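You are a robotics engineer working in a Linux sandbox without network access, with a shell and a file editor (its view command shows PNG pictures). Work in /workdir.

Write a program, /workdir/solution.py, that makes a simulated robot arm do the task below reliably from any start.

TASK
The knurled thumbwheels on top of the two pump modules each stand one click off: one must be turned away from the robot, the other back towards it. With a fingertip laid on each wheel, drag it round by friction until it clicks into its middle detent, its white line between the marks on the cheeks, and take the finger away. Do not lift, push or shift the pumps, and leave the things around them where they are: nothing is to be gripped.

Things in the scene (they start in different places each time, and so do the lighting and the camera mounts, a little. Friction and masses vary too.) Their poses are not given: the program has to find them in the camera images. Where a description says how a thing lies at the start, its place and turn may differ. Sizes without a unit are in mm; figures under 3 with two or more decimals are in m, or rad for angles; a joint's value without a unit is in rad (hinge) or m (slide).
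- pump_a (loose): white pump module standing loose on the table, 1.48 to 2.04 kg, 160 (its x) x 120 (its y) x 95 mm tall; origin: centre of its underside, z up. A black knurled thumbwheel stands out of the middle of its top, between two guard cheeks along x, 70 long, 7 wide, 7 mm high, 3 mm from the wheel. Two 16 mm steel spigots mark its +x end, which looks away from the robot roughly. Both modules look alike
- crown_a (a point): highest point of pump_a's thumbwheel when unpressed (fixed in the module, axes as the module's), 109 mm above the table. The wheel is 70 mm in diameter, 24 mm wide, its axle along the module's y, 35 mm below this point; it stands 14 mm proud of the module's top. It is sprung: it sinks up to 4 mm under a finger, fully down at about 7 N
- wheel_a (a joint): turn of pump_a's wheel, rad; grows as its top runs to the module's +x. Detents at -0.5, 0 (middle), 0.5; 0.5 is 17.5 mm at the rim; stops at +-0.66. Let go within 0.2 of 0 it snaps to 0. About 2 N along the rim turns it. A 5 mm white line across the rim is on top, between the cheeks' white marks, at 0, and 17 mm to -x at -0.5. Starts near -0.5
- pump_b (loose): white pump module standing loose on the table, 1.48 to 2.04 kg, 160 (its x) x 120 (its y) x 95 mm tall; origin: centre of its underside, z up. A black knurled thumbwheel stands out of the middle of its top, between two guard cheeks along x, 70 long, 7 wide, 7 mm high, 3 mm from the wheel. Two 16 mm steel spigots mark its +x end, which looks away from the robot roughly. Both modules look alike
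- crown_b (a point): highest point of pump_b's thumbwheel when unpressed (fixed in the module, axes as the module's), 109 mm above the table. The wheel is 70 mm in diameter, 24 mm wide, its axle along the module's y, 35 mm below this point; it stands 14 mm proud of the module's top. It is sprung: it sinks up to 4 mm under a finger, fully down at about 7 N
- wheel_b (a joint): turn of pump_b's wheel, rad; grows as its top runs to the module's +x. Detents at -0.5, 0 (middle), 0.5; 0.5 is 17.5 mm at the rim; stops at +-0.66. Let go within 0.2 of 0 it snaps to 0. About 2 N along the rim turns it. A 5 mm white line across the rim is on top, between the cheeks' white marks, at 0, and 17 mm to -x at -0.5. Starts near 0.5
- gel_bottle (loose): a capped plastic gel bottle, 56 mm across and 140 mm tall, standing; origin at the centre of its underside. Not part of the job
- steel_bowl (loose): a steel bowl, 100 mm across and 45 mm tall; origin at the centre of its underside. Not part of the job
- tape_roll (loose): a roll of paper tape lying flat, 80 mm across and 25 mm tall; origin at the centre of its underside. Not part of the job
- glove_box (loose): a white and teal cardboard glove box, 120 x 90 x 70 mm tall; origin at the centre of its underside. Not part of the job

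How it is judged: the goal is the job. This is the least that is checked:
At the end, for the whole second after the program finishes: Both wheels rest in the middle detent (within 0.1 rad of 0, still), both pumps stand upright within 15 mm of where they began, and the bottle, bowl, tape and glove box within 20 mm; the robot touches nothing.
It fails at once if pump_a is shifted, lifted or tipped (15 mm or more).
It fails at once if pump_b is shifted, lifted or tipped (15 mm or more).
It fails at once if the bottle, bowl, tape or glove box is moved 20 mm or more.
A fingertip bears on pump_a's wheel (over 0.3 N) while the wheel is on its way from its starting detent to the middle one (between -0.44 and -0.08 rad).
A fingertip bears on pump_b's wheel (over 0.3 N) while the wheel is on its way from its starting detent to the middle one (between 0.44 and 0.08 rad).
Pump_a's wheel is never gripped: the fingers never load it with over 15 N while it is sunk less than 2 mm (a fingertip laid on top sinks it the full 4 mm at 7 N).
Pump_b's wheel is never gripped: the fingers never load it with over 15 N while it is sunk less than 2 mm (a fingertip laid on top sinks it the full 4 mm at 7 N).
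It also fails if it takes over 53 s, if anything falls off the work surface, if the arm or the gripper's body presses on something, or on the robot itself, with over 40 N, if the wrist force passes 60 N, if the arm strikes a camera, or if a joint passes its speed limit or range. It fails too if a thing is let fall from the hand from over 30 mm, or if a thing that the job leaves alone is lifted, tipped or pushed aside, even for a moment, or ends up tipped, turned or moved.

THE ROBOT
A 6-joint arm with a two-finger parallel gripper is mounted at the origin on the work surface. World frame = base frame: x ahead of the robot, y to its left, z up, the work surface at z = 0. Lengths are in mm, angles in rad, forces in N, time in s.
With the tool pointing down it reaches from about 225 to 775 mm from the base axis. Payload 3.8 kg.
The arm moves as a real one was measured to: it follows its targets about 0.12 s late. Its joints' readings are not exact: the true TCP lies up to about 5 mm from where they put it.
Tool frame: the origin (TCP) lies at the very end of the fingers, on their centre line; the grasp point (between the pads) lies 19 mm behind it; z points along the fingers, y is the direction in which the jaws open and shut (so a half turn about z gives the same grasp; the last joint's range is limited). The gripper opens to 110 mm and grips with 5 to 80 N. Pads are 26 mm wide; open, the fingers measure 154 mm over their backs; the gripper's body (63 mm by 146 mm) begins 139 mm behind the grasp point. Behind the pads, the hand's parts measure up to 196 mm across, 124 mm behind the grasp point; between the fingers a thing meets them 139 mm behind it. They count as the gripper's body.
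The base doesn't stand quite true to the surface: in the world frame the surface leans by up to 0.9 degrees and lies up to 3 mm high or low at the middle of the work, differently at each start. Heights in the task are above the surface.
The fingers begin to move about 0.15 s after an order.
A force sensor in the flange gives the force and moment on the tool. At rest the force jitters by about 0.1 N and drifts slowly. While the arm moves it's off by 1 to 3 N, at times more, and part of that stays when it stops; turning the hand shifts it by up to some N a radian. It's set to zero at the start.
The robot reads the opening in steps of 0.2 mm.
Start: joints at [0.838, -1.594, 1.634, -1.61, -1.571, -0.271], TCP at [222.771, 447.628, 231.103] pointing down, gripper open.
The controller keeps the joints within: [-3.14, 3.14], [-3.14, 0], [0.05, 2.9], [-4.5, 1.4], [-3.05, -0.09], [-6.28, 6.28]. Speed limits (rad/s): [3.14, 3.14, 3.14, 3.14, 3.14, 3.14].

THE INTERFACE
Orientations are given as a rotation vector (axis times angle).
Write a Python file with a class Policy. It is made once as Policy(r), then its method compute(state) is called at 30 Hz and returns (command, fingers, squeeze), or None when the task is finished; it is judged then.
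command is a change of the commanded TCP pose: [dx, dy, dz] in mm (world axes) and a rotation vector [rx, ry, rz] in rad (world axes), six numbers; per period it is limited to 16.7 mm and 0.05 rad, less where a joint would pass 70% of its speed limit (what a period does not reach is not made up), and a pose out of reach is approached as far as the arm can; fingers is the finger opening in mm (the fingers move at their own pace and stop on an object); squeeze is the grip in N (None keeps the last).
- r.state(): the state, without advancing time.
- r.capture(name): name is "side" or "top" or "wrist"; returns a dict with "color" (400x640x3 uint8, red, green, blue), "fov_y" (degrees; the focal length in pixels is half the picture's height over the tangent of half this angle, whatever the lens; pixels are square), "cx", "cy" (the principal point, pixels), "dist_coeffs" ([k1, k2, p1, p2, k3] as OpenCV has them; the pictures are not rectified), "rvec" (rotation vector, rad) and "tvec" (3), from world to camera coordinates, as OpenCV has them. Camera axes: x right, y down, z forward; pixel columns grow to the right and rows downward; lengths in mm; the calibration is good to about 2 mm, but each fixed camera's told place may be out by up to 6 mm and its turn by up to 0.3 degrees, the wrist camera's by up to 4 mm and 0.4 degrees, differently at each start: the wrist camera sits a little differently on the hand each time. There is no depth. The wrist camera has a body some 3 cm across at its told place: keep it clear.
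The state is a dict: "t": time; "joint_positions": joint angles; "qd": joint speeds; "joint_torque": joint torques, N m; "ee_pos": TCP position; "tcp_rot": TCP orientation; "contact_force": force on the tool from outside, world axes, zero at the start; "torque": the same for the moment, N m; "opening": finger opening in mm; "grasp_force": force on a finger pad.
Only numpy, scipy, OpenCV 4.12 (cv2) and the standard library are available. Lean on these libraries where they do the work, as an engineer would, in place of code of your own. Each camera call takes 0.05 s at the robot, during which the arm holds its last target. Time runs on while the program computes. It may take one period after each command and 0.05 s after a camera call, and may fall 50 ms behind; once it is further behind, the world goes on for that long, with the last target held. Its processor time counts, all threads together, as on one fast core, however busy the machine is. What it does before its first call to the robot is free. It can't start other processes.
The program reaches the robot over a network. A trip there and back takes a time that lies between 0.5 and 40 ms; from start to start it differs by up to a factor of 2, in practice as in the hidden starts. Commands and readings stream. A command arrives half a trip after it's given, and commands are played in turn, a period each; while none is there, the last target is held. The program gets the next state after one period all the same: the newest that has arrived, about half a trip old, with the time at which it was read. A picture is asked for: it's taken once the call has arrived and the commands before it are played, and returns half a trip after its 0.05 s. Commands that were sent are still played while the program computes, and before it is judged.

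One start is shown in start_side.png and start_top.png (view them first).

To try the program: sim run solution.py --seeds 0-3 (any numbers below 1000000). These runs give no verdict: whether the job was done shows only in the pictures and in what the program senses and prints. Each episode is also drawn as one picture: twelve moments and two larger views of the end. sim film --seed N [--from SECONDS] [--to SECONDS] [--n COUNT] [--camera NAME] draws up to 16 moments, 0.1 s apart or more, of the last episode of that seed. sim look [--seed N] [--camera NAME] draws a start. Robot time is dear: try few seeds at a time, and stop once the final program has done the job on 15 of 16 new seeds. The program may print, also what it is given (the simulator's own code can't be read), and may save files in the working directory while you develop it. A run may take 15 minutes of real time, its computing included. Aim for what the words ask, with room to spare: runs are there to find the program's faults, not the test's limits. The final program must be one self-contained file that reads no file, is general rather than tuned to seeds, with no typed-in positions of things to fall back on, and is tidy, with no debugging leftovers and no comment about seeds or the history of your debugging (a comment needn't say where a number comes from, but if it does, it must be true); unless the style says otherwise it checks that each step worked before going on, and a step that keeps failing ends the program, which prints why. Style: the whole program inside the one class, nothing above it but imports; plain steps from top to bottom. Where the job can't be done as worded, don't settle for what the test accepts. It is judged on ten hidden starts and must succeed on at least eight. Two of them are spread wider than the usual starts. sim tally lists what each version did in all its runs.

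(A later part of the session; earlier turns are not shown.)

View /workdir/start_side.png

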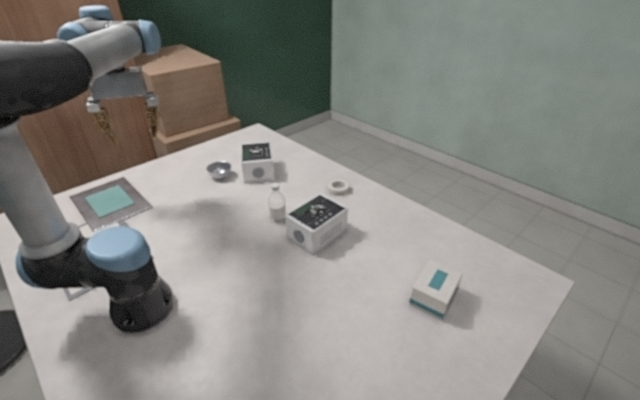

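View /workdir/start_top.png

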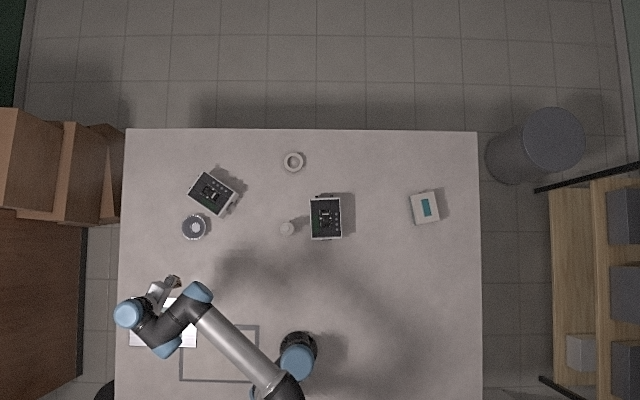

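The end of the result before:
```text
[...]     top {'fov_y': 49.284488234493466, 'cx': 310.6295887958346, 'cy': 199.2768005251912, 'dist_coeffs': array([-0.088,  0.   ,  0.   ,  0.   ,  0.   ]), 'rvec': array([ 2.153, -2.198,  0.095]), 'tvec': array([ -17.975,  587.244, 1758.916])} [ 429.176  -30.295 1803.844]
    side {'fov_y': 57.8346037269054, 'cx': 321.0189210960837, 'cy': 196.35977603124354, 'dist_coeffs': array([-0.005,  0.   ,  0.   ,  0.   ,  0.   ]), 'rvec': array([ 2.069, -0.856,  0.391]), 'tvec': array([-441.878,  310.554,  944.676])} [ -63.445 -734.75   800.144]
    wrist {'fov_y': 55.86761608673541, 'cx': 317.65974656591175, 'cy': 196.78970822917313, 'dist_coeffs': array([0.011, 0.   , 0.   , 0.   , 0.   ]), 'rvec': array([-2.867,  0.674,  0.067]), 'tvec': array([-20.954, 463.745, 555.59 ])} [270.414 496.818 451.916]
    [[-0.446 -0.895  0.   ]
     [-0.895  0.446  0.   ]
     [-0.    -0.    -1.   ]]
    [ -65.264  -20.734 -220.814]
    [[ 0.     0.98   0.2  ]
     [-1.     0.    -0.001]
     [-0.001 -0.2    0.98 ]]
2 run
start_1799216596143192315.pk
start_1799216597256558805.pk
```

```bash
cd /workdir; cat > t0.py <<'E'
import numpy as np,pickle,glob,cv2
def K(c):
    f=200/np.tan(np.radians(c['fov_y'])/2); return np.array([[f,0,c['cx']],[0,f,c['cy']],[0,0,1]])
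def ortho(c,o,ax,ay,us,vs):
    U,V=np.meshgrid(us,vs); P=o+U[...,None]*ax+V[...,None]*ay
    p=cv2.projectPoints(P.reshape(-1,3),np.array(c['rvec']),np.array(c['tvec']),K(c),np.array(c['dist_coeffs']))[0].reshape(*U.shape,2).astype('f4')
    return cv2.remap(c['color'],p,None,cv2.INTER_LINEAR)
if __name__=='__main__':
  o=[]
  for f in sorted(glob.glob('d/start*')):
    st,c=pickle.load(open(f,'rb'))
    o.append(ortho(c['top'],np.array([0,0,95.]),np.array([0,-1.,0]),np.array([-1.,0,0]),np.arange(-700,700,1.5),np.arange(-900,-100,1.5)))
  cv2.imwrite('m.png',np.vstack(o)[...,::-1])
E
python3 t0.py
```

View /workdir/m.png

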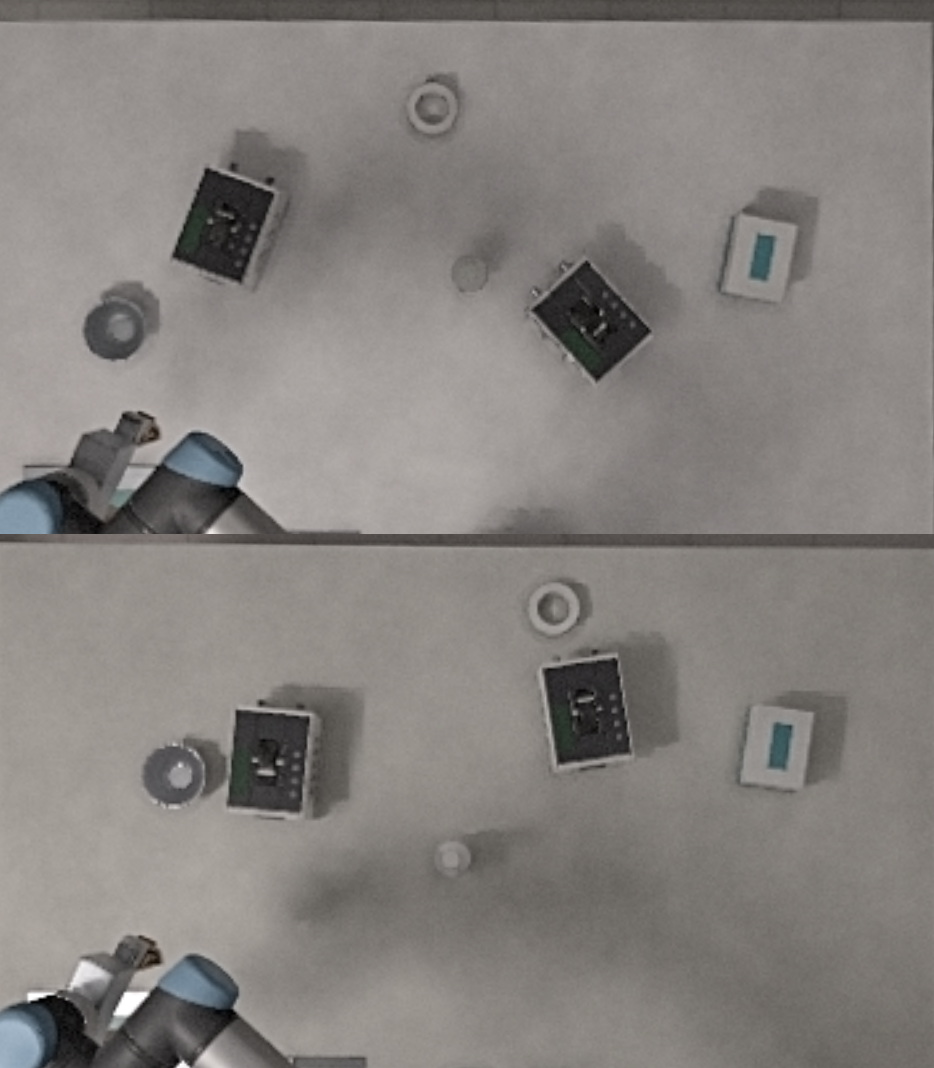

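```bash
cd /workdir; cat > e1.py <<'E'
import numpy as np, pickle, cv2, time
from scipy.spatial.transform import Rotation as R
class Policy:
    def __init__(s,r):
        s.r=r; s.g=None
    def compute(s,st):
        s.st=st
        if s.g is None:
            s.p=np.array(st['ee_pos'],float); s.R=R.from_rotvec(st['tcp_rot']); s.g=s.run()
        c=next(s.g,None)
        return None if c is None else (c,0.,5.)
    def ortho(s,c,o,ax,ay,us,vs):
        f=200/np.tan(np.radians(c['fov_y'])/2); K=np.array([[f,0,c['cx']],[0,f,c['cy']],[0,0,1]])
        U,V=np.meshgrid(us,vs); P=o+U[...,None]*ax+V[...,None]*ay
        p=cv2.projectPoints(P.reshape(-1,3),np.array(c['rvec']),np.array(c['tvec']),K,np.array(c['dist_coeffs']))[0].reshape(*U.shape,2).astype('f4')
        return cv2.remap(c['color'],p,None,cv2.INTER_LINEAR)
    def find(s,c):
        xs=np.arange(150,900,4.);ys=np.arange(-650,650,4.)
        g=s.ortho(c,np.array([0,0,95.]),np.array([1.,0,0]),np.array([0,1.,0]),xs,ys).mean(2).astype('f4')
        u=np.arange(-27,28)*4.;U,V=np.meshgrid(u,u);S=[];A=np.radians(np.arange(-90,90,5))
        for a in A:
            x=U*np.cos(a)+V*np.sin(a);y=-U*np.sin(a)+V*np.cos(a)
            d=np.maximum(abs(x)-75,abs(y)-55)
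            t=(d>2)*(d<12)/((d>2)*(d<12)).sum()-(d<-2)/(d<-2).sum()
            S.append(cv2.filter2D(np.log(g+10),-1,t.astype('f4')))
        S=np.array(S);o=[]
        for i in range(3):
            k,j,i=np.unravel_index(S.argmax(),S.shape);print(xs[i],ys[j],np.degrees(A[k]),S.max());o.append((xs[i],ys[j],A[k]))
            S[:,max(j-25,0):j+25,max(i-25,0):i+25]=0
        return sorted(o[:2],key=lambda v:-v[1])
    def move(s,p,Rr,v=250):
        d=p-s.p;w=(Rr*s.R.inv()).as_rotvec()
        n=int(30*max(1.57*np.linalg.norm(d)/v,1.57*np.linalg.norm(w)/1.1,.4))
        for k in np.diff((1-np.cos(np.linspace(0,np.pi,n+1)))/2): yield np.r_[d*k,w*k]
        s.p=p;s.R=Rr
        for i in range(12): yield np.zeros(6)
        print(round(s.st['t'],2),s.st['ee_pos']-p,s.st['contact_force'],s.st['opening'])
    def run(s):
        np.set_printoptions(precision=2,suppress=True)
        out=[]
        for x,y,a in s.find(s.r.capture('top')):
            ex=np.array([np.cos(a),np.sin(a),0]);ey=np.array([-np.sin(a),np.cos(a),0])
            Rr=R.from_matrix(np.c_[-ex,ey,[0,0,-1]])
            c=np.array([x,y,0])
            for off,z in((-75,190),(-40,135),(0,135),(-75,190)):
                yield from s.move(c+ex*off+[0,0,z],Rr)
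                out.append(((x,y,a),s.st,s.r.capture('wrist')))
        pickle.dump(out,open(f'd/hov_{time.time_ns()}.pk','wb'))
E
sim run e1.py --seeds 0-1; python3 -c "
import pickle,glob,cv2,numpy as np
r=[]
for f in sorted(glob.glob('d/hov*')):
    o=pickle.load(open(f,'rb')); r+=[np.hstack([o[i+k][2]['color'] for k in range(3)]) for i in (0,4)]
cv2.imwrite('m.png',np.vstack(r)[...,::-1])"
```

View /workdir/m.png

```text
seed 0: ran (17.87 s, 0.09 s of it while the program computed)
  peaks (forces smoothed over 0.04 s; joint_speed as a share of its limit): {'wrist_N': 2.01, 'joint_speed': 0.39}
  printed:
    150.0 646.0 -90.0 0.9988665
    634.0 -178.0 10.0 0.8360908
    558.0 298.0 -5.0 0.75484294
    4.34 [-0.  0.  0.] [  0.53 -14.3    0.03] 0.54
    5.2 [-0.    0.01  0.02] [  0.17 -14.34  -0.23] 0.54
    6.05 [0.   0.01 0.02] [  0.55 -14.22  -0.03] 0.54
    7.08 [-0.01 -0.01 -0.03] [  0.33 -14.41  -0.25] 0.54
    13.79 [-0. -0.  0.] [ 4.54 -3.64 -0.2 ] 0.54
    14.65 [-0.02  0.   -0.01] [ 5.02 -4.29 -0.03] 0.54
    15.5 [-0.01 -0.   -0.01] [ 5.21 -4.41 -0.28] 0.54
    16.52 [ 0.01 -0.01  0.01] [ 5.13 -3.73  0.08] 0.54
seed 1: ran (13.81 s)
  peaks (forces smoothed over 0.04 s; joint_speed as a share of its limit): {'wrist_N': 1.98, 'joint_speed': 0.33}
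  printed:
    562.0 366.0 -20.0 0.9883765
    418.0 -186.0 45.0 0.9085535
    166.0 410.0 -75.0 0.52762693
    2.52 [-0. -0.  0.] [-6.94  0.86 -0.18] 0.54
    3.38 [-0.01 -0.01 -0.  ] [-6.79  1.03  0.18] 0.54
    4.22 [-0.01 -0.01 -0.01] [-6.79  1.   -0.26] 0.54
    5.24 [0.01 0.   0.  ] [-6.6   0.84  0.14] 0.54
    9.73 [-0.  0. -0.] [-1.25 -0.34  0.1 ] 0.54
    10.58 [-0.01 -0.    0.01] [-1.14 -0.69  0.39] 0.54
    11.43 [-0.01 -0.   -0.  ] [-1.72 -0.91 -0.05] 0.54
    12.45 [ 0.   -0.   -0.01] [-1.17 -0.59  0.24] 0.54
seed 0 drawn, picture: /workdir/pics/film_4_0.png
seed 1 drawn, picture: /workdir/pics/film_4_1.png
2 run
```

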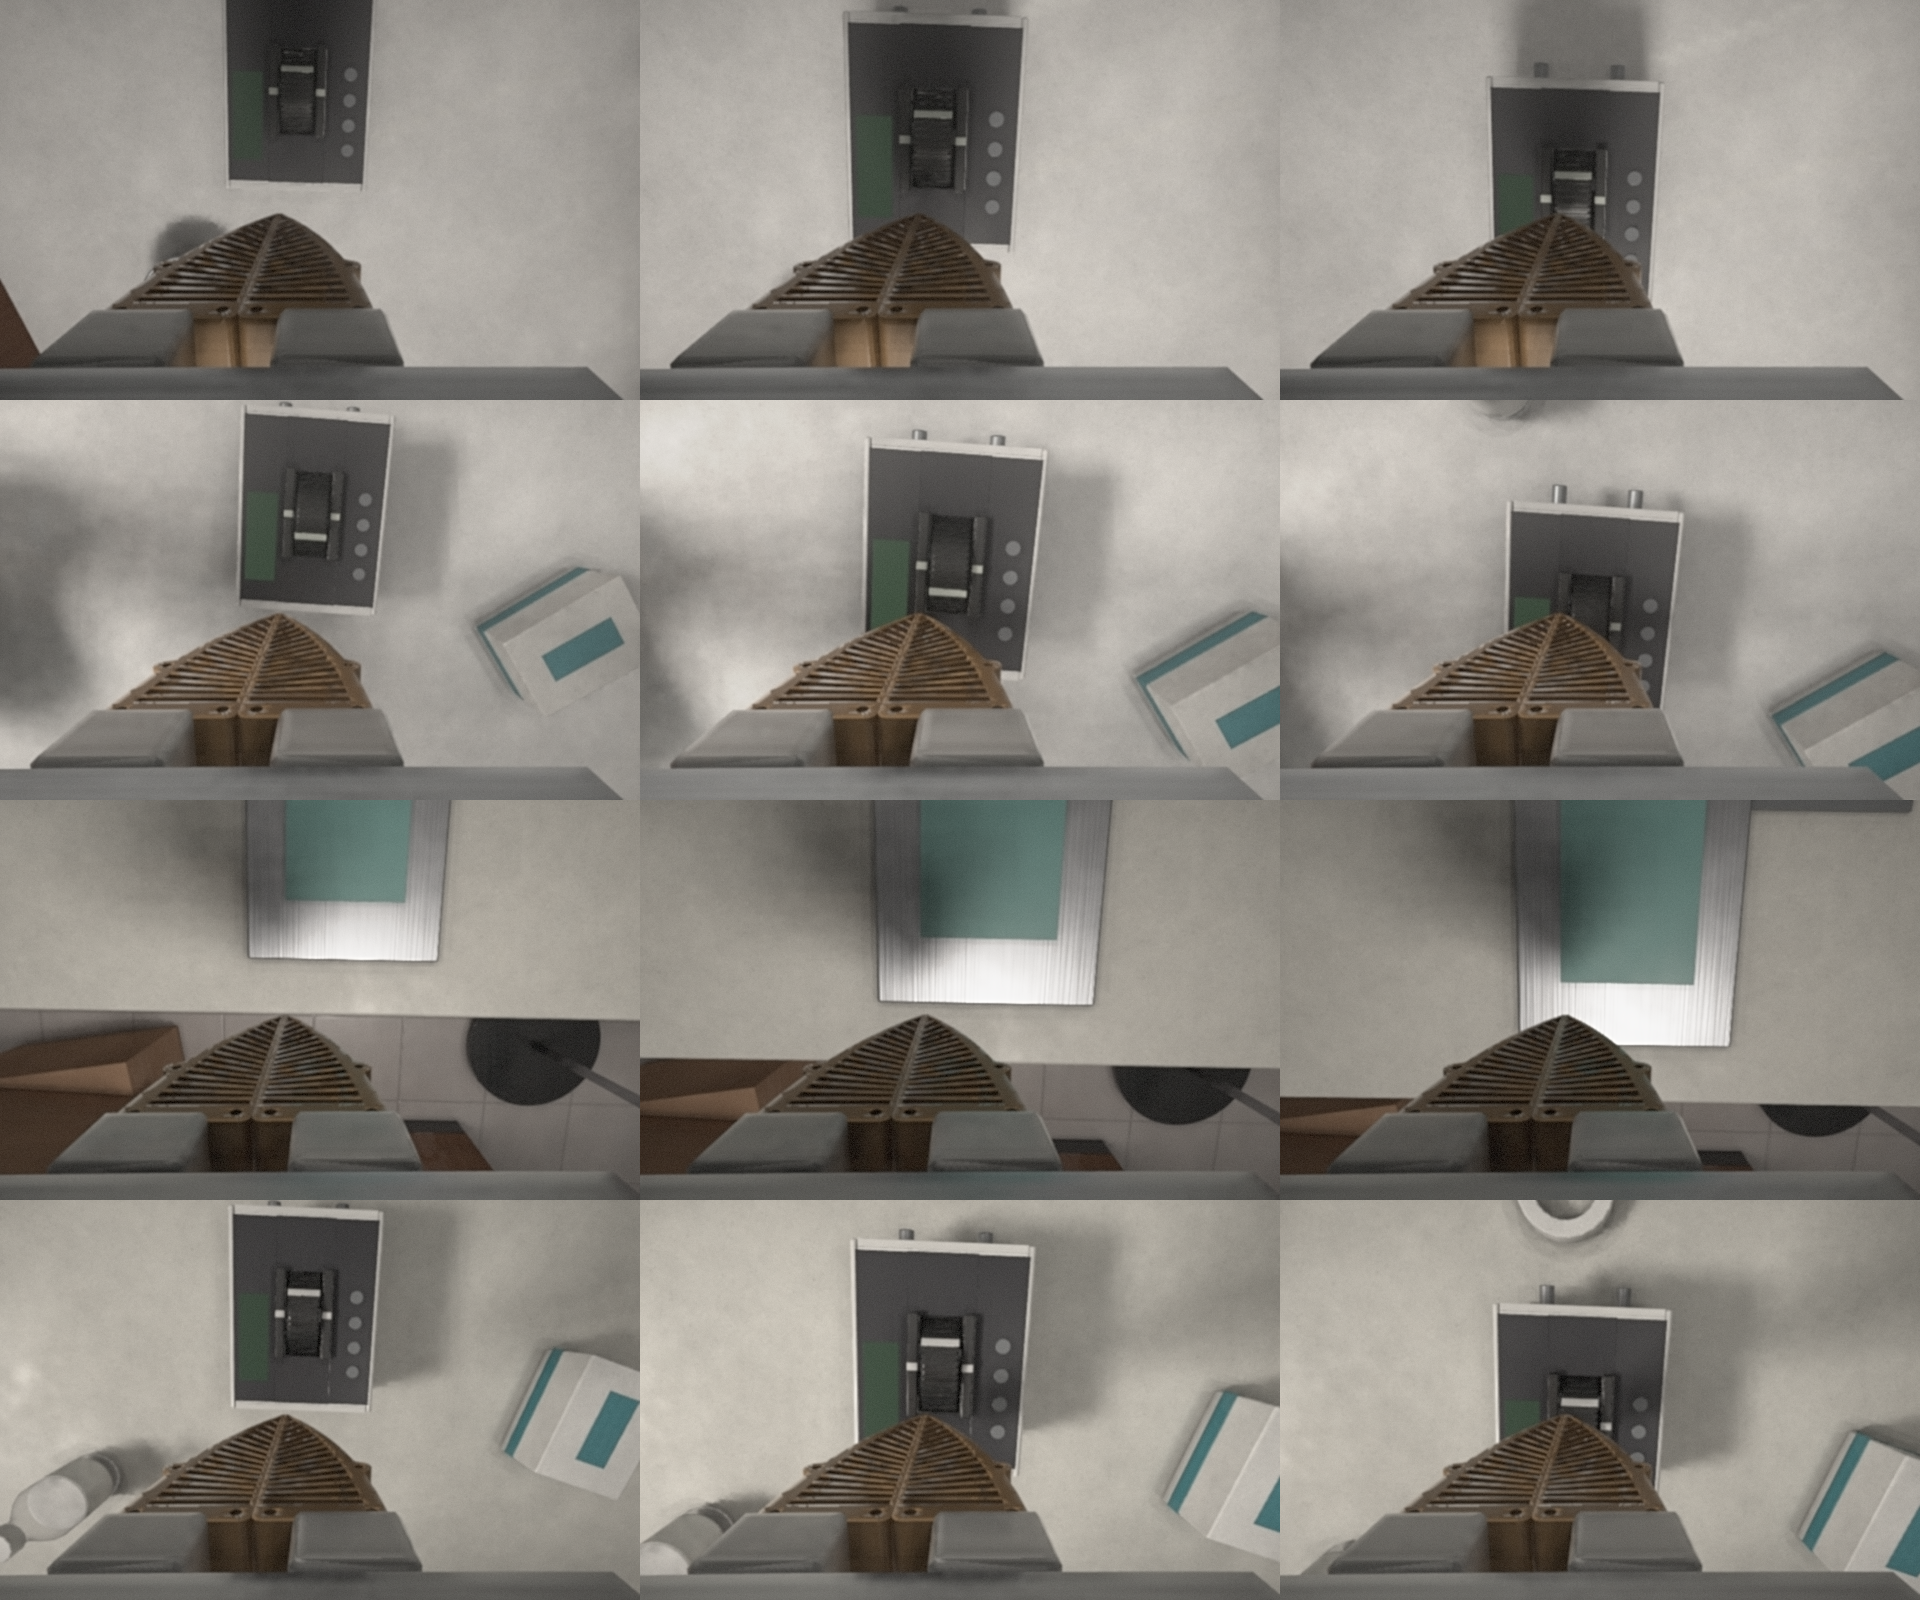

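```bash
cd /workdir; cat > solution.py <<'E'
import cv2
import numpy as np
from scipy.ndimage import maximum_filter, uniform_filter1d
from scipy.spatial.transform import Rotation


class Policy:
    """Roll each pump's thumbwheel into its middle detent with the shut fingertips.

    The tips' 26 mm edge is laid along the rim, so that it drives the wheel as a
    rack drives a pinion. Units: mm, rad, N, s. A pump's "yaw" is the direction
    in which the top of its wheel runs as the wheel's angle grows.
    """

    RATE = 30
    UP = np.array([0.0, 0.0, 1.0])

    # The pump
    LID_Z = 95.0
    MARK_Z = 102.0
    CROWN_Z = 109.0
    MARK_Y = 18.5
    WHEEL_RADIUS = 35.0

    # The hand
    SQUEEZE = 5.0
    TRAVEL_Z = 190.0            # clear of the bottle, the tallest thing
    LOOK_Z = 145.0
    LOOK_BACK = 45.0            # keeps the fingers out of the view of the wheel
    HEIGHT_DOUBT = 18.0         # the crown is sought this far above and below CROWN_Z
    PRESS_FORCES = (6.0, 8.0, 10.0)     # one for each try at a wheel
    FORCE_LIMIT = 25.0
    DRAG_SPEED = 12.0

    # What the pictures must show; contrasts are logs of brightness ratios
    LID_CONTRAST = 0.3
    MARK_CONTRAST = 0.3
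    LINE_CONTRAST = 0.25
    CENTRED = 0.1

    class Failure(Exception):
        """A step did not work; the message says why."""

    def __init__(self, r):
        self.r = r
        self.state = None
        self.steps = self.job()

    def compute(self, state):
        self.state = state
        command = next(self.steps, None)
        return None if command is None else (command, 0.0, self.SQUEEZE)

    # ---- The job. Each step is a generator of one command per period. ----

    def job(self):
        try:
            pumps = yield from self.find_pumps()
            for crown, yaw in pumps:
                yield from self.move(self.at_height(crown - self.LOOK_BACK * self.along(yaw), self.TRAVEL_Z), yaw)
                yield from self.centre_wheel(crown, yaw)
                yield from self.rise(self.TRAVEL_Z)
            print("Done: both wheels were seen in the middle detent.")
        except self.Failure as failure:
            print(f"Stopped: {failure}.")
            yield from self.glide(self.UP * max(self.TRAVEL_Z - self.position()[2], 0.0))

    def find_pumps(self):
        """Crown and yaw of both pumps from the top camera, the left one first."""
        for _ in range(3):
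            lids = self.see_lids(self.r.capture("top"))
            if len(lids) >= 2:
                return sorted(lids[:2], key=lambda lid: -lid[0][1])
            yield from self.wait(0.2)
        raise self.Failure("the top camera does not show two pumps")

    def centre_wheel(self, crown, yaw):
        """Look, drag the white line to the top, and look again until it is there."""
        crown, yaw, angle = yield from self.inspect_wheel(crown, yaw)
        for force in self.PRESS_FORCES:
            if abs(angle) < self.CENTRED:
                return
            stroke = -angle * self.WHEEL_RADIUS * self.along(yaw)
            yield from self.move(crown - stroke / 2 + self.HEIGHT_DOUBT * self.UP, yaw)
            zero = yield from self.zero_force()
            yield from self.press(force, zero)
            yield from self.drag(stroke, force, zero)
            yield from self.rise(self.CROWN_Z + self.HEIGHT_DOUBT)
            crown, yaw, angle = yield from self.inspect_wheel(crown, yaw)
        if abs(angle) >= self.CENTRED:
            raise self.Failure(f"a wheel still stands at {angle:.2f} rad after {len(self.PRESS_FORCES)} drags")

    def inspect_wheel(self, crown, yaw):
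        """Crown, yaw and wheel angle from the wrist camera; shifts the view if they are unclear."""
        for shift in (0.0, 20.0, -15.0):
            back = (self.LOOK_BACK + shift) * self.along(yaw)
            yield from self.move(self.at_height(crown - back, self.LOOK_Z), yaw)
            seen = self.see_wheel(self.r.capture("wrist"), crown, yaw)
            if seen is not None:
                return seen
        raise self.Failure("the wrist camera does not show a wheel's marks and line")

    def zero_force(self):
        """The force sensor's reading with the hand at rest and touching nothing."""
        readings = []
        for _ in range(8):
            yield np.zeros(6)
            readings.append(self.state["contact_force"])
        return np.mean(readings, axis=0)

    def press(self, force, zero):
        """Sink, ever more slowly, until the fingertips bear on the wheel with the given force."""
        for _ in range(8 * self.RATE):
            missing = force - self.load(zero)
            if missing < 0.5:
                return
            if self.position()[2] < self.CROWN_Z - self.HEIGHT_DOUBT:
                break
            yield self.step(-self.UP * np.clip(1.5 * missing, 1.0, 9.0) / self.RATE)
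        raise self.Failure("the fingertips did not meet the wheel")

    def drag(self, stroke, force, zero):
        """Move along the stroke, easing up or down to keep the pressing force."""
        periods = int(np.ceil(np.linalg.norm(stroke) / self.DRAG_SPEED * self.RATE))
        for _ in range(periods):
            climb = np.clip(0.3 * (self.load(zero) - force), -1.0, 2.0)
            yield self.step(stroke / periods + self.UP * climb / self.RATE)
        yield from self.wait(0.3)

    def load(self, zero):
        """Upward force on the fingertips."""
        force = np.asarray(self.state["contact_force"]) - zero
        if np.linalg.norm(force) > self.FORCE_LIMIT:
            raise self.Failure(f"the fingertips met {np.linalg.norm(force):.0f} N")
        return force[2]

    # ---- Moving ----

    def move(self, goal, yaw):
        """Go straight to the goal, pointing down with the camera on the yaw side, and check the arrival."""
        facing = Rotation.from_euler("z", yaw) * Rotation.from_euler("y", np.pi)
        for _ in range(3):
            turn = facing * Rotation.from_rotvec(self.state["tcp_rot"]).inv()
            yield from self.glide(goal - self.position(), turn.as_rotvec())
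            turn = facing * Rotation.from_rotvec(self.state["tcp_rot"]).inv()
            if np.linalg.norm(goal - self.position()) < 1.5 and turn.magnitude() < 0.02:
                return
        raise self.Failure(f"the arm does not reach {np.round(goal)}")

    def rise(self, z):
        yield from self.glide(self.UP * (z - self.position()[2]))

    def glide(self, shift, turn=np.zeros(3)):
        """Make a shift and a turn with a soft start and stop, then let the arm catch up."""
        distance = np.linalg.norm(shift)
        seconds = max(distance / 200.0, np.sqrt(distance) / 12.0, np.linalg.norm(turn) / 0.8, 0.2)
        progress = (1 - np.cos(np.linspace(0, np.pi, int(seconds * self.RATE) + 2))) / 2
        for share in np.diff(progress):
            yield share * np.r_[shift, turn]
        yield from self.wait(0.35)

    def wait(self, seconds):
        for _ in range(round(seconds * self.RATE)):
            yield np.zeros(6)

    def position(self):
        return np.asarray(self.state["ee_pos"], float)

    @staticmethod
    def step(shift):
        return np.r_[shift, 0.0, 0.0, 0.0]

    @staticmethod
    def along(yaw):
        return np.array([np.cos(yaw), np.sin(yaw), 0.0])

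    @staticmethod
    def at_height(point, z):
        return np.array([point[0], point[1], z])

    # ---- Seeing ----

    def see_lids(self, shot):
        """Crown and yaw of each dark pump lid within the arm's reach, the clearest first."""
        def lid_contrast(mean):
            ends = [mean(s * 86, 0, 12, 100) - mean(s * 62, 0, 16, 92) for s in (-1, 1)]
            sides = [mean(0, s * 66, 140, 12) - mean(0, s * 46, 132, 12) for s in (-1, 1)]
            return (np.min(ends + sides, axis=0) + np.mean(ends + sides, axis=0)) / 2

        middle = np.array([450.0, 0.0, self.LID_Z])
        yaws = np.radians(np.arange(-90, 90, 5))
        lids = []
        for point, yaw in self.search(shot, middle, 760, 4.0, yaws, lid_contrast, self.LID_CONTRAST):
            in_reach = point[0] > 0 and 250 < np.linalg.norm(point[:2]) < 800
            if in_reach and all(np.linalg.norm((point - crown)[:2]) > 110 for crown, _ in lids):
                outward = yaw if point @ self.along(yaw) > 0 else yaw + np.pi
                lids.append((self.at_height(point, self.CROWN_Z), outward))
        return lids

    def see_wheel(self, shot, crown, yaw):
        """Crown, yaw and wheel angle near the expected crown, or None if they are unclear."""
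        def marks_contrast(mean):
            marks = []
            for y in (-self.MARK_Y, self.MARK_Y):
                around = [mean(-7, y, 5, 6), mean(7, y, 5, 6), mean(0, y + 7 * np.sign(y), 5, 4)]
                marks.append(mean(0, y, 5, 7) - np.max(around, axis=0))
            return (np.min(marks, axis=0) + np.mean(marks, axis=0)) / 2

        yaws = yaw + np.radians(np.arange(-10, 11, 2))
        found = self.search(shot, self.at_height(crown, self.MARK_Z), 55, 0.5, yaws, marks_contrast, self.MARK_CONTRAST)
        found = [(point, turn) for point, turn in found if np.linalg.norm((point - crown)[:2]) < 28]
        if not found:
            return None
        crown, yaw = self.at_height(found[0][0], self.CROWN_Z), found[0][1]
        angle = self.see_line(shot, crown, yaw)
        return None if angle is None else (crown, yaw, angle)

    def see_line(self, shot, crown, yaw):
        """Angle of the white line, from the brightness round the rim, or None if it is unclear."""
        angles = np.arange(-0.85, 0.85, 0.01)
        rim = crown + self.WHEEL_RADIUS * (np.outer(np.sin(angles), self.along(yaw)) + np.outer(np.cos(angles) - 1, self.UP))
        points = rim[:, None] + np.outer(np.arange(-9.0, 10.0), self.along(yaw + np.pi / 2))
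        brightness = np.median(self.sample(shot, points), axis=1)
        band = uniform_filter1d(brightness, 11)
        contrast = band[14:-14] - np.maximum(band[:-28], band[28:])
        if contrast.max() < self.LINE_CONTRAST:
            return None
        return angles[14 + contrast.argmax()]

    def search(self, shot, middle, reach, pitch, yaws, contrast, least):
        """Places and yaws in a level square where a pattern stands out, the clearest first.

        The pattern is contrast(mean), where mean(x, y, length, width) maps the
        mean brightness of a box in the pattern's frame over all places.
        """
        half = round(reach / pitch)
        size = 2 * half + 1
        undistorted = cv2.undistort(self.brightness(shot), self.intrinsics(shot), np.asarray(shot["dist_coeffs"]))
        camera = self.intrinsics(shot) @ np.c_[Rotation.from_rotvec(shot["rvec"]).as_matrix(), shot["tvec"]]
        peaks = []
        for yaw in yaws:
            ex, ey = pitch * self.along(yaw), pitch * self.along(yaw + np.pi / 2)
            plane = np.c_[ex, ey, middle - half * (ex + ey)]
            flat = cv2.warpPerspective(undistorted, camera @ np.vstack([plane, [0, 0, 1]]), (size, size),
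                                       flags=cv2.INTER_LINEAR | cv2.WARP_INVERSE_MAP)

            def mean(x, y, length, width):
                box = cv2.blur(flat, (int(length / pitch) | 1, int(width / pitch) | 1))
                return np.roll(box, (-round(y / pitch), -round(x / pitch)), axis=(0, 1))

            score = contrast(mean)
            for row, column in np.argwhere((score > least) & (score == maximum_filter(score, 9))):
                peaks.append((score[row, column], plane @ [column, row, 1], yaw))
        return [peak[1:] for peak in sorted(peaks, key=lambda peak: -peak[0])]

    def sample(self, shot, points):
        """Brightness at a grid of world points."""
        pixels, _ = cv2.projectPoints(points.reshape(-1, 3), np.asarray(shot["rvec"]), np.asarray(shot["tvec"]),
                                      self.intrinsics(shot), np.asarray(shot["dist_coeffs"]))
        pixels = pixels.reshape(*points.shape[:2], 2).astype(np.float32)
        return cv2.remap(self.brightness(shot), pixels, None, cv2.INTER_LINEAR)

    @staticmethod
    def brightness(shot):
        """Log grey values, whose differences do not depend on the strength of the light."""
        return np.log(cv2.cvtColor(shot["color"], cv2.COLOR_RGB2GRAY).astype(np.float32) + 10)

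    @staticmethod
    def intrinsics(shot):
        focal = shot["color"].shape[0] / 2 / np.tan(np.radians(shot["fov_y"]) / 2)
        return np.array([[focal, 0, shot["cx"]], [0, focal, shot["cy"]], [0, 0, 1]])
E
cat > off.py <<'E'
import numpy as np,pickle,glob,time,cv2
np.set_printoptions(precision=2,suppress=True)
src=open('solution.py').read()
src=src.replace("        return [peak[1:] for","        self.peaks=sorted(peaks,key=lambda p:-p[0])\n        return [peak[1:] for").replace("        if contrast.max() <","        self.lc=contrast\n        if contrast.max() <")
exec(src); P=Policy(None)
def nms(d):
    o=[]
    for s,p,y in P.peaks:
        if all(np.linalg.norm(p-q[1])>d for q in o): o.append((s,p,y))
    return o
if __name__=='__main__':
  P.LID_CONTRAST=.15;P.MARK_CONTRAST=.1
  for f in sorted(glob.glob('d/start*')):
    st,c=pickle.load(open(f,'rb')); t=time.time(); l=P.see_lids(c['top']); print(time.time()-t)
    for p,y in l[:4]: print('  ',p,np.degrees(y),max(s for s,q,_ in P.peaks if np.allclose(q[:2],p[:2])))
  for f in sorted(glob.glob('d/hov*')):
    for (x,y,a),st,c in pickle.load(open(f,'rb')):
        t=time.time();r=P.see_wheel(c,np.array([x,y,109]),a);print(round(time.time()-t,3),x,y,r,[round(float(q[0]),2) for q in nms(6)[:3]],P.lc.max())
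E
python3 off.py
```

```text
0.3747255802154541
   [558.78 369.05 109.  ] -20.0 0.8361272
   [ 418.89 -189.5   109.  ] 45.0 0.77860516
   [ 62.51 568.51 109.  ] 45.0 0.38250864
   [196.91 411.62 109.  ] 85.0 0.33593625
0.4597930908203125
   [ 635.81 -178.45  109.  ] 10.0 0.7165774
   [556.54 299.86 109.  ] -5.0 0.6157802
   [142.58 645.8  109.  ] 110.0 0.44293565
   [105.64 509.96 109.  ] 130.0 0.4243422
0.066 562.0 366.0 (array([572.09, 357.61, 109.  ]), np.float64(-0.3839724354387525), np.float64(0.4900000000000012)) [0.62, 0.23, 0.16] 0.7163968
0.062 562.0 366.0 (array([572.09, 357.61, 109.  ]), np.float64(-0.3839724354387525), np.float64(0.4900000000000012)) [0.53, 0.24, 0.17] 0.74403787
0.065 562.0 366.0 (array([572.  , 358.72, 109.  ]), np.float64(-0.3839724354387525), np.float64(0.5000000000000012)) [0.68, 0.27, 0.26] 0.7174859
0.065 562.0 366.0 (array([572.09, 357.61, 109.  ]), np.float64(-0.3839724354387525), np.float64(0.4900000000000012)) [0.6, 0.25, 0.21] 0.7256348
0.058 418.0 -186.0 (array([ 425.43, -201.4 ,  109.  ]), np.float64(0.7155849933176751), np.float64(-0.49999999999999967)) [0.68, 0.18, 0.16] 0.8422537
0.061 418.0 -186.0 (array([ 424.4 , -200.98,  109.  ]), np.float64(0.7155849933176751), np.float64(-0.48999999999999966)) [0.68, 0.19, 0.15] 0.87410593
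0.068 418.0 -186.0 None [0.32, 0.27, 0.2] 0.057263374
0.07 418.0 -186.0 (array([ 425.43, -201.4 ,  109.  ]), np.float64(0.7155849933176751), np.float64(-0.49999999999999967)) [0.68, 0.19, 0.17] 0.84777117
0.048 150.0 646.0 None [] 0.84777117
0.049 150.0 646.0 None [] 0.84777117
0.043 150.0 646.0 None [] 0.84777117
0.045 150.0 646.0 None [] 0.84777117
0.052 634.0 -178.0 (array([ 630.37, -188.1 ,  109.  ]), np.float64(0.13962634015954636), np.float64(0.4900000000000012)) [0.82, 0.22, 0.21] 0.98899364
0.051 634.0 -178.0 (array([ 629.81, -187.68,  109.  ]), np.float64(0.13962634015954636), np.float64(0.4900000000000012)) [0.82, 0.25, 0.22] 0.9949684
0.052 634.0 -178.0 (array([ 625.63, -190.09,  109.  ]), np.float64(0.3490658503988659), np.float64(0.6200000000000013)) [0.26, 0.21, 0.2] 0.95240307
0.052 634.0 -178.0 (array([ 630.37, -188.1 ,  109.  ]), np.float64(0.13962634015954636), np.float64(0.4900000000000012)) [0.82, 0.23, 0.21] 0.98206806
```

```bash
cd /workdir; python3 - <<'E'
s=open('solution.py').read()
s=s.replace("in_reach = point[0] > 0 and 250 < np.linalg.norm(point[:2]) < 800","in_reach = point[0] > 240 and np.linalg.norm(point[:2]) < 800")
s=s.replace("[:2]) < 28]","[:2]) < 35]")
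s=s.replace("within the arm's reach","ahead of the arm and in its reach")
open('solution.py','w').write(s)
E
cat > dbg_tail.py <<'E'

import pickle,time
Base=Policy
class Policy(Base):
    def __init__(s,r):
        super().__init__(r); s.log=[]; s.shots=[]; s.ph=''; np.set_printoptions(precision=2,suppress=True)
    def compute(s,st):
        c=super().compute(st)
        s.log.append((s.ph,st,None if c is None else c[0]))
        if c is None: pickle.dump((s.log,s.shots),open(f'd/run_{time.time_ns()}.pk','wb'))
        return c
    def see_lids(s,sh):
        l=super().see_lids(sh); s.shots.append(('top',sh,l)); print('lids',[(p[:2],round(float(y),2)) for p,y in l]); return l
    def see_wheel(s,sh,c,y):
        r=super().see_wheel(sh,c,y); s.shots.append(('wrist',sh,c,y,r)); print(round(s.state['t'],1),'wheel',r and (r[0],round(float(r[1]),2),round(float(r[2]),2))); return r
    def press(s,f,z):
        s.z=z;s.ph='press'; yield from super().press(f,z); s.ph=''
    def drag(s,k,f,z):
        s.ph='drag'; n=len(s.log); yield from super().drag(k,f,z); s.ph=''
        F=np.array([l[1]['contact_force'] for l in s.log[n:]])-z; Z=[l[1]['ee_pos'][2] for l in s.log[n:]]
        print('  drag Fz %.1f..%.1f Ft %.1f..%.1f z %.1f..%.1f'%(F[:,2].min(),F[:,2].max(),*np.percentile(F@k/np.linalg.norm(k),[0,100]),min(Z),max(Z)))
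E
cat > plot.py <<'E'
import pickle,glob,sys,numpy as np,cv2
fs=sorted(glob.glob('d/run*'))[-int(sys.argv[1]):]
rows=[]
for f in fs:
    log,sh=pickle.load(open(f,'rb'))
    idx=[i for i in range(1,len(log)) if log[i][0]=='press' and log[i-1][0]!='press']
    ims=[]
    for i in idx[:2]:
        j=i
        while log[j][0]:j+=1
        L=log[i-5:j+20];F=np.array([l[1]['contact_force'] for l in L]);F-=F[:5].mean(0);P=np.array([l[1]['ee_pos'] for l in L])
        d=P[-1]-P[0];d[2]=0;d/=np.linalg.norm(d)
        im=np.full((330,800,3),255,'u1')
        for v in range(-6,16,2): cv2.line(im,(0,220-v*15),(800,220-v*15),(220,)*3 if v else (0,0,0));cv2.putText(im,str(v),(0,220-v*15),0,.35,(0,0,0))
        for y,c in((F[:,2],(0,0,255)),(F@d,(255,0,0)),(P[:,2]-105,(0,150,0)),((P-P[0])@d/2,(0,150,200))):
            cv2.polylines(im,[np.c_[20+np.arange(len(y))*4,220-y*15].astype('i4')],0,c)
        ims.append(im)
    while len(ims)<2: ims.append(np.zeros((330,800,3),'u1'))
    rows.append(np.hstack(ims))
cv2.imwrite('m.png',np.vstack(rows))
E
cat solution.py dbg_tail.py > dbg.py; sim run dbg.py --seeds 0-2; python3 plot.py 3
```

View /workdir/m.png

```text
seed 0: ran (24.82 s, 0.12 s of it while the program computed)
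  peaks (forces smoothed over 0.04 s; joint_speed as a share of its limit): {'wrist_N': 6.51, 'joint_speed': 0.24}
  printed:
    lids [(array([ 635.81, -178.45]), 0.17), (array([556.54, 299.86]), -0.09)]
    3.0 wheel (array([553.14, 292.72, 109.  ]), -0.12, -0.51)
      drag Fz 5.4..6.5 Ft -2.9..1.6 z 110.9..111.2
    10.2 wheel (array([553.21, 293.21, 109.  ]), -0.12, -0.01)
    14.9 wheel (array([ 629.99, -187.34,  109.  ]), 0.14, 0.48)
      drag Fz 4.9..6.0 Ft -2.0..2.1 z 107.4..107.7
    22.6 wheel (array([ 629.99, -187.34,  109.  ]), 0.14, 0.0)
    Done: both wheels were seen in the middle detent.
seed 1: ran (26.35 s, 0.15 s of it while the program computed)
  peaks (forces smoothed over 0.04 s; joint_speed as a share of its limit): {'wrist_N': 6.88, 'joint_speed': 0.42}
  printed:
    lids [(array([558.78, 369.05]), -0.35), (array([ 418.89, -189.5 ]), 0.79)]
    3.3 wheel (array([572.02, 357.77, 109.  ]), -0.38, 0.5)
      drag Fz 4.8..6.0 Ft -2.9..1.5 z 105.9..106.4
    11.2 wheel (array([572.21, 358.23, 109.  ]), -0.38, 0.0)
    16.4 wheel (array([ 424.5 , -200.53,  109.  ]), 0.72, -0.51)
      drag Fz 5.1..6.7 Ft -3.1..1.2 z 107.2..107.4
    24.1 wheel (array([ 424.5 , -200.53,  109.  ]), 0.72, 0.02)
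    Done: both wheels were seen in the middle detent.
seed 2: ran (24.83 s, 0.13 s of it while the program computed)
  peaks (forces smoothed over 0.04 s; joint_speed as a share of its limit): {'wrist_N': 6.38, 'joint_speed': 0.22}
  printed:
    lids [(array([ 604.2, -120. ]), -0.26), (array([496.2 , 208.79]), -0.35)]
    3.2 wheel (array([488.53, 205.09, 109.  ]), -0.42, -0.5)
      drag Fz 5.1..6.5 Ft -3.2..1.4 z 107.1..107.3
    10.7 wheel (array([488.73, 205.55, 109.  ]), -0.42, 0.0)
    14.7 wheel (array([ 593.69, -123.58,  109.  ]), -0.3, 0.49)
      drag Fz 4.8..5.7 Ft -2.8..1.7 z 104.0..104.6
    22.6 wheel (array([ 593.69, -123.58,  109.  ]), -0.3, 0.01)
    Done: both wheels were seen in the middle detent.
seed 0 drawn, picture: /workdir/pics/film_7_0.png
seed 1 drawn, picture: /workdir/pics/film_7_1.png
seed 2 drawn, picture: /workdir/pics/film_7_2.png
3 run
```

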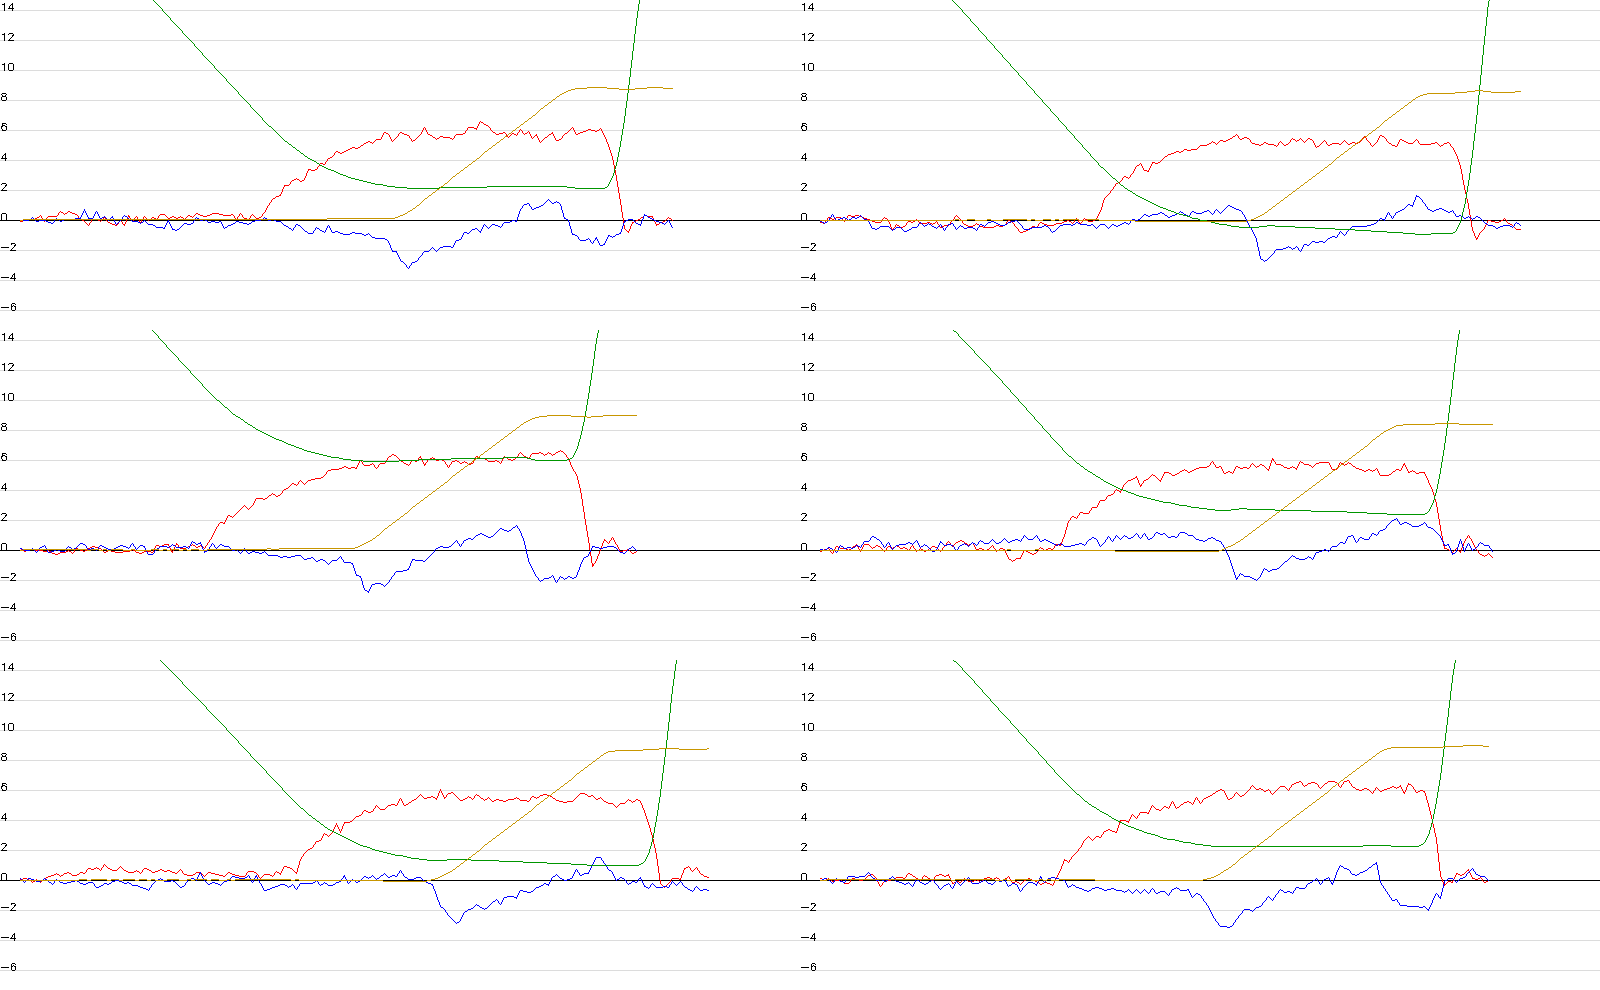

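View /workdir/pics/film_7_1.png

```bash
cd /workdir; sed 's/PRESS_FORCES = (6.0, 8.0, 10.0)/PRESS_FORCES = (1.5, 10.0, 8.0)/' dbg.py > dbg2.py; sim run dbg2.py --seeds 3-4; sed -i 's/idx\[:2\]/idx[1::2][:2]/' plot.py; python3 plot.py 2; sed -i 's/idx\[1::2\]\[:2\]/idx[:2]/' plot.py
```

View /workdir/m.png

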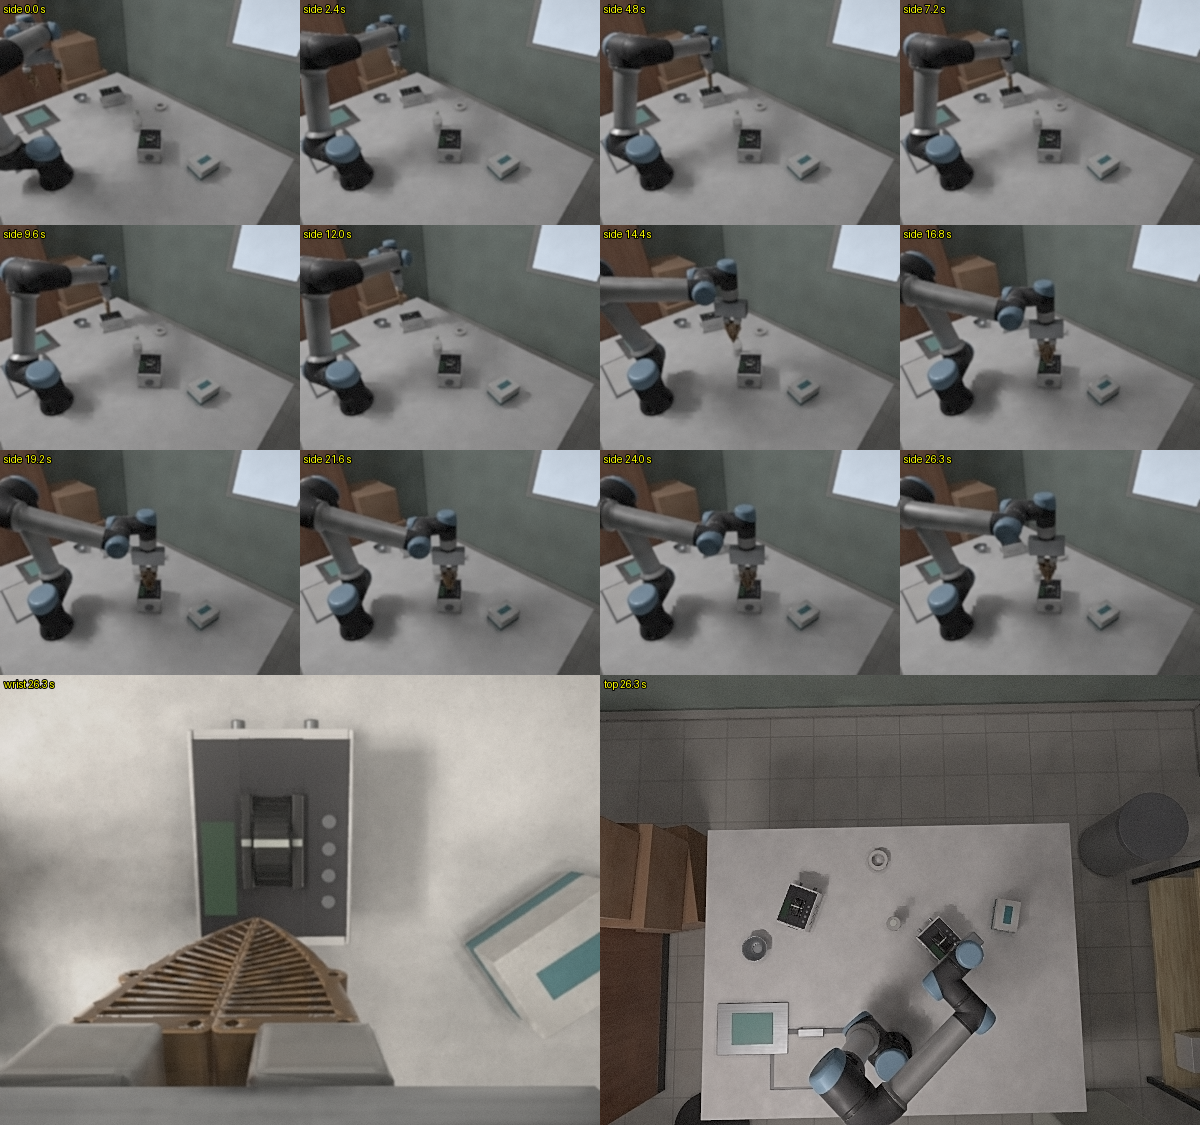

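```text
seed 3: ran (14.61 s, 0.13 s of it while the program computed)
  peaks (forces smoothed over 0.04 s; joint_speed as a share of its limit): {'wrist_N': 0.88, 'joint_speed': 0.2}
  printed:
    lids [(array([ 600.11, -298.47]), 0.17), (array([447.71, 249.15]), -0.09)]
    2.9 wheel (array([443.91, 255.16, 109.  ]), -0.12, 0.49)
    Stopped: the fingertips did not meet the wheel.
seed 4: ran (46.98 s, 0.15 s of it while the program computed)
  peaks (forces smoothed over 0.04 s; joint_speed as a share of its limit): {'wrist_N': 11.33, 'joint_speed': 0.25}
  printed:
    lids [(array([587.66, 266.82]), -0.44), (array([ 565.76, -283.17]), -0.09)]
    3.4 wheel (array([595.89, 260.94, 109.  ]), -0.47, -0.5)
      drag Fz 0.6..1.7 Ft -1.5..-0.2 z 112.0..112.3
    15.3 wheel (array([595.44, 261.17, 109.  ]), -0.47, -0.49)
      drag Fz 8.9..11.3 Ft -2.8..2.0 z 105.9..106.3
    22.7 wheel (array([595.44, 261.17, 109.  ]), -0.47, 0.01)
    27.7 wheel (array([ 574.96, -290.34,  109.  ]), -0.12, 0.49)
      drag Fz 0.6..1.5 Ft -1.9..-0.4 z 113.5..113.6
    37.6 wheel (array([ 574.96, -290.34,  109.  ]), -0.12, 0.48)
      drag Fz 9.4..11.7 Ft -3.0..1.9 z 107.5..107.8
    44.7 wheel (array([ 574.96, -290.34,  109.  ]), -0.12, -0.01)
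    Done: both wheels were seen in the middle detent.
seed 3 drawn, picture: /workdir/pics/film_9_3.png
seed 4 drawn, picture: /workdir/pics/film_9_4.png
2 run
```

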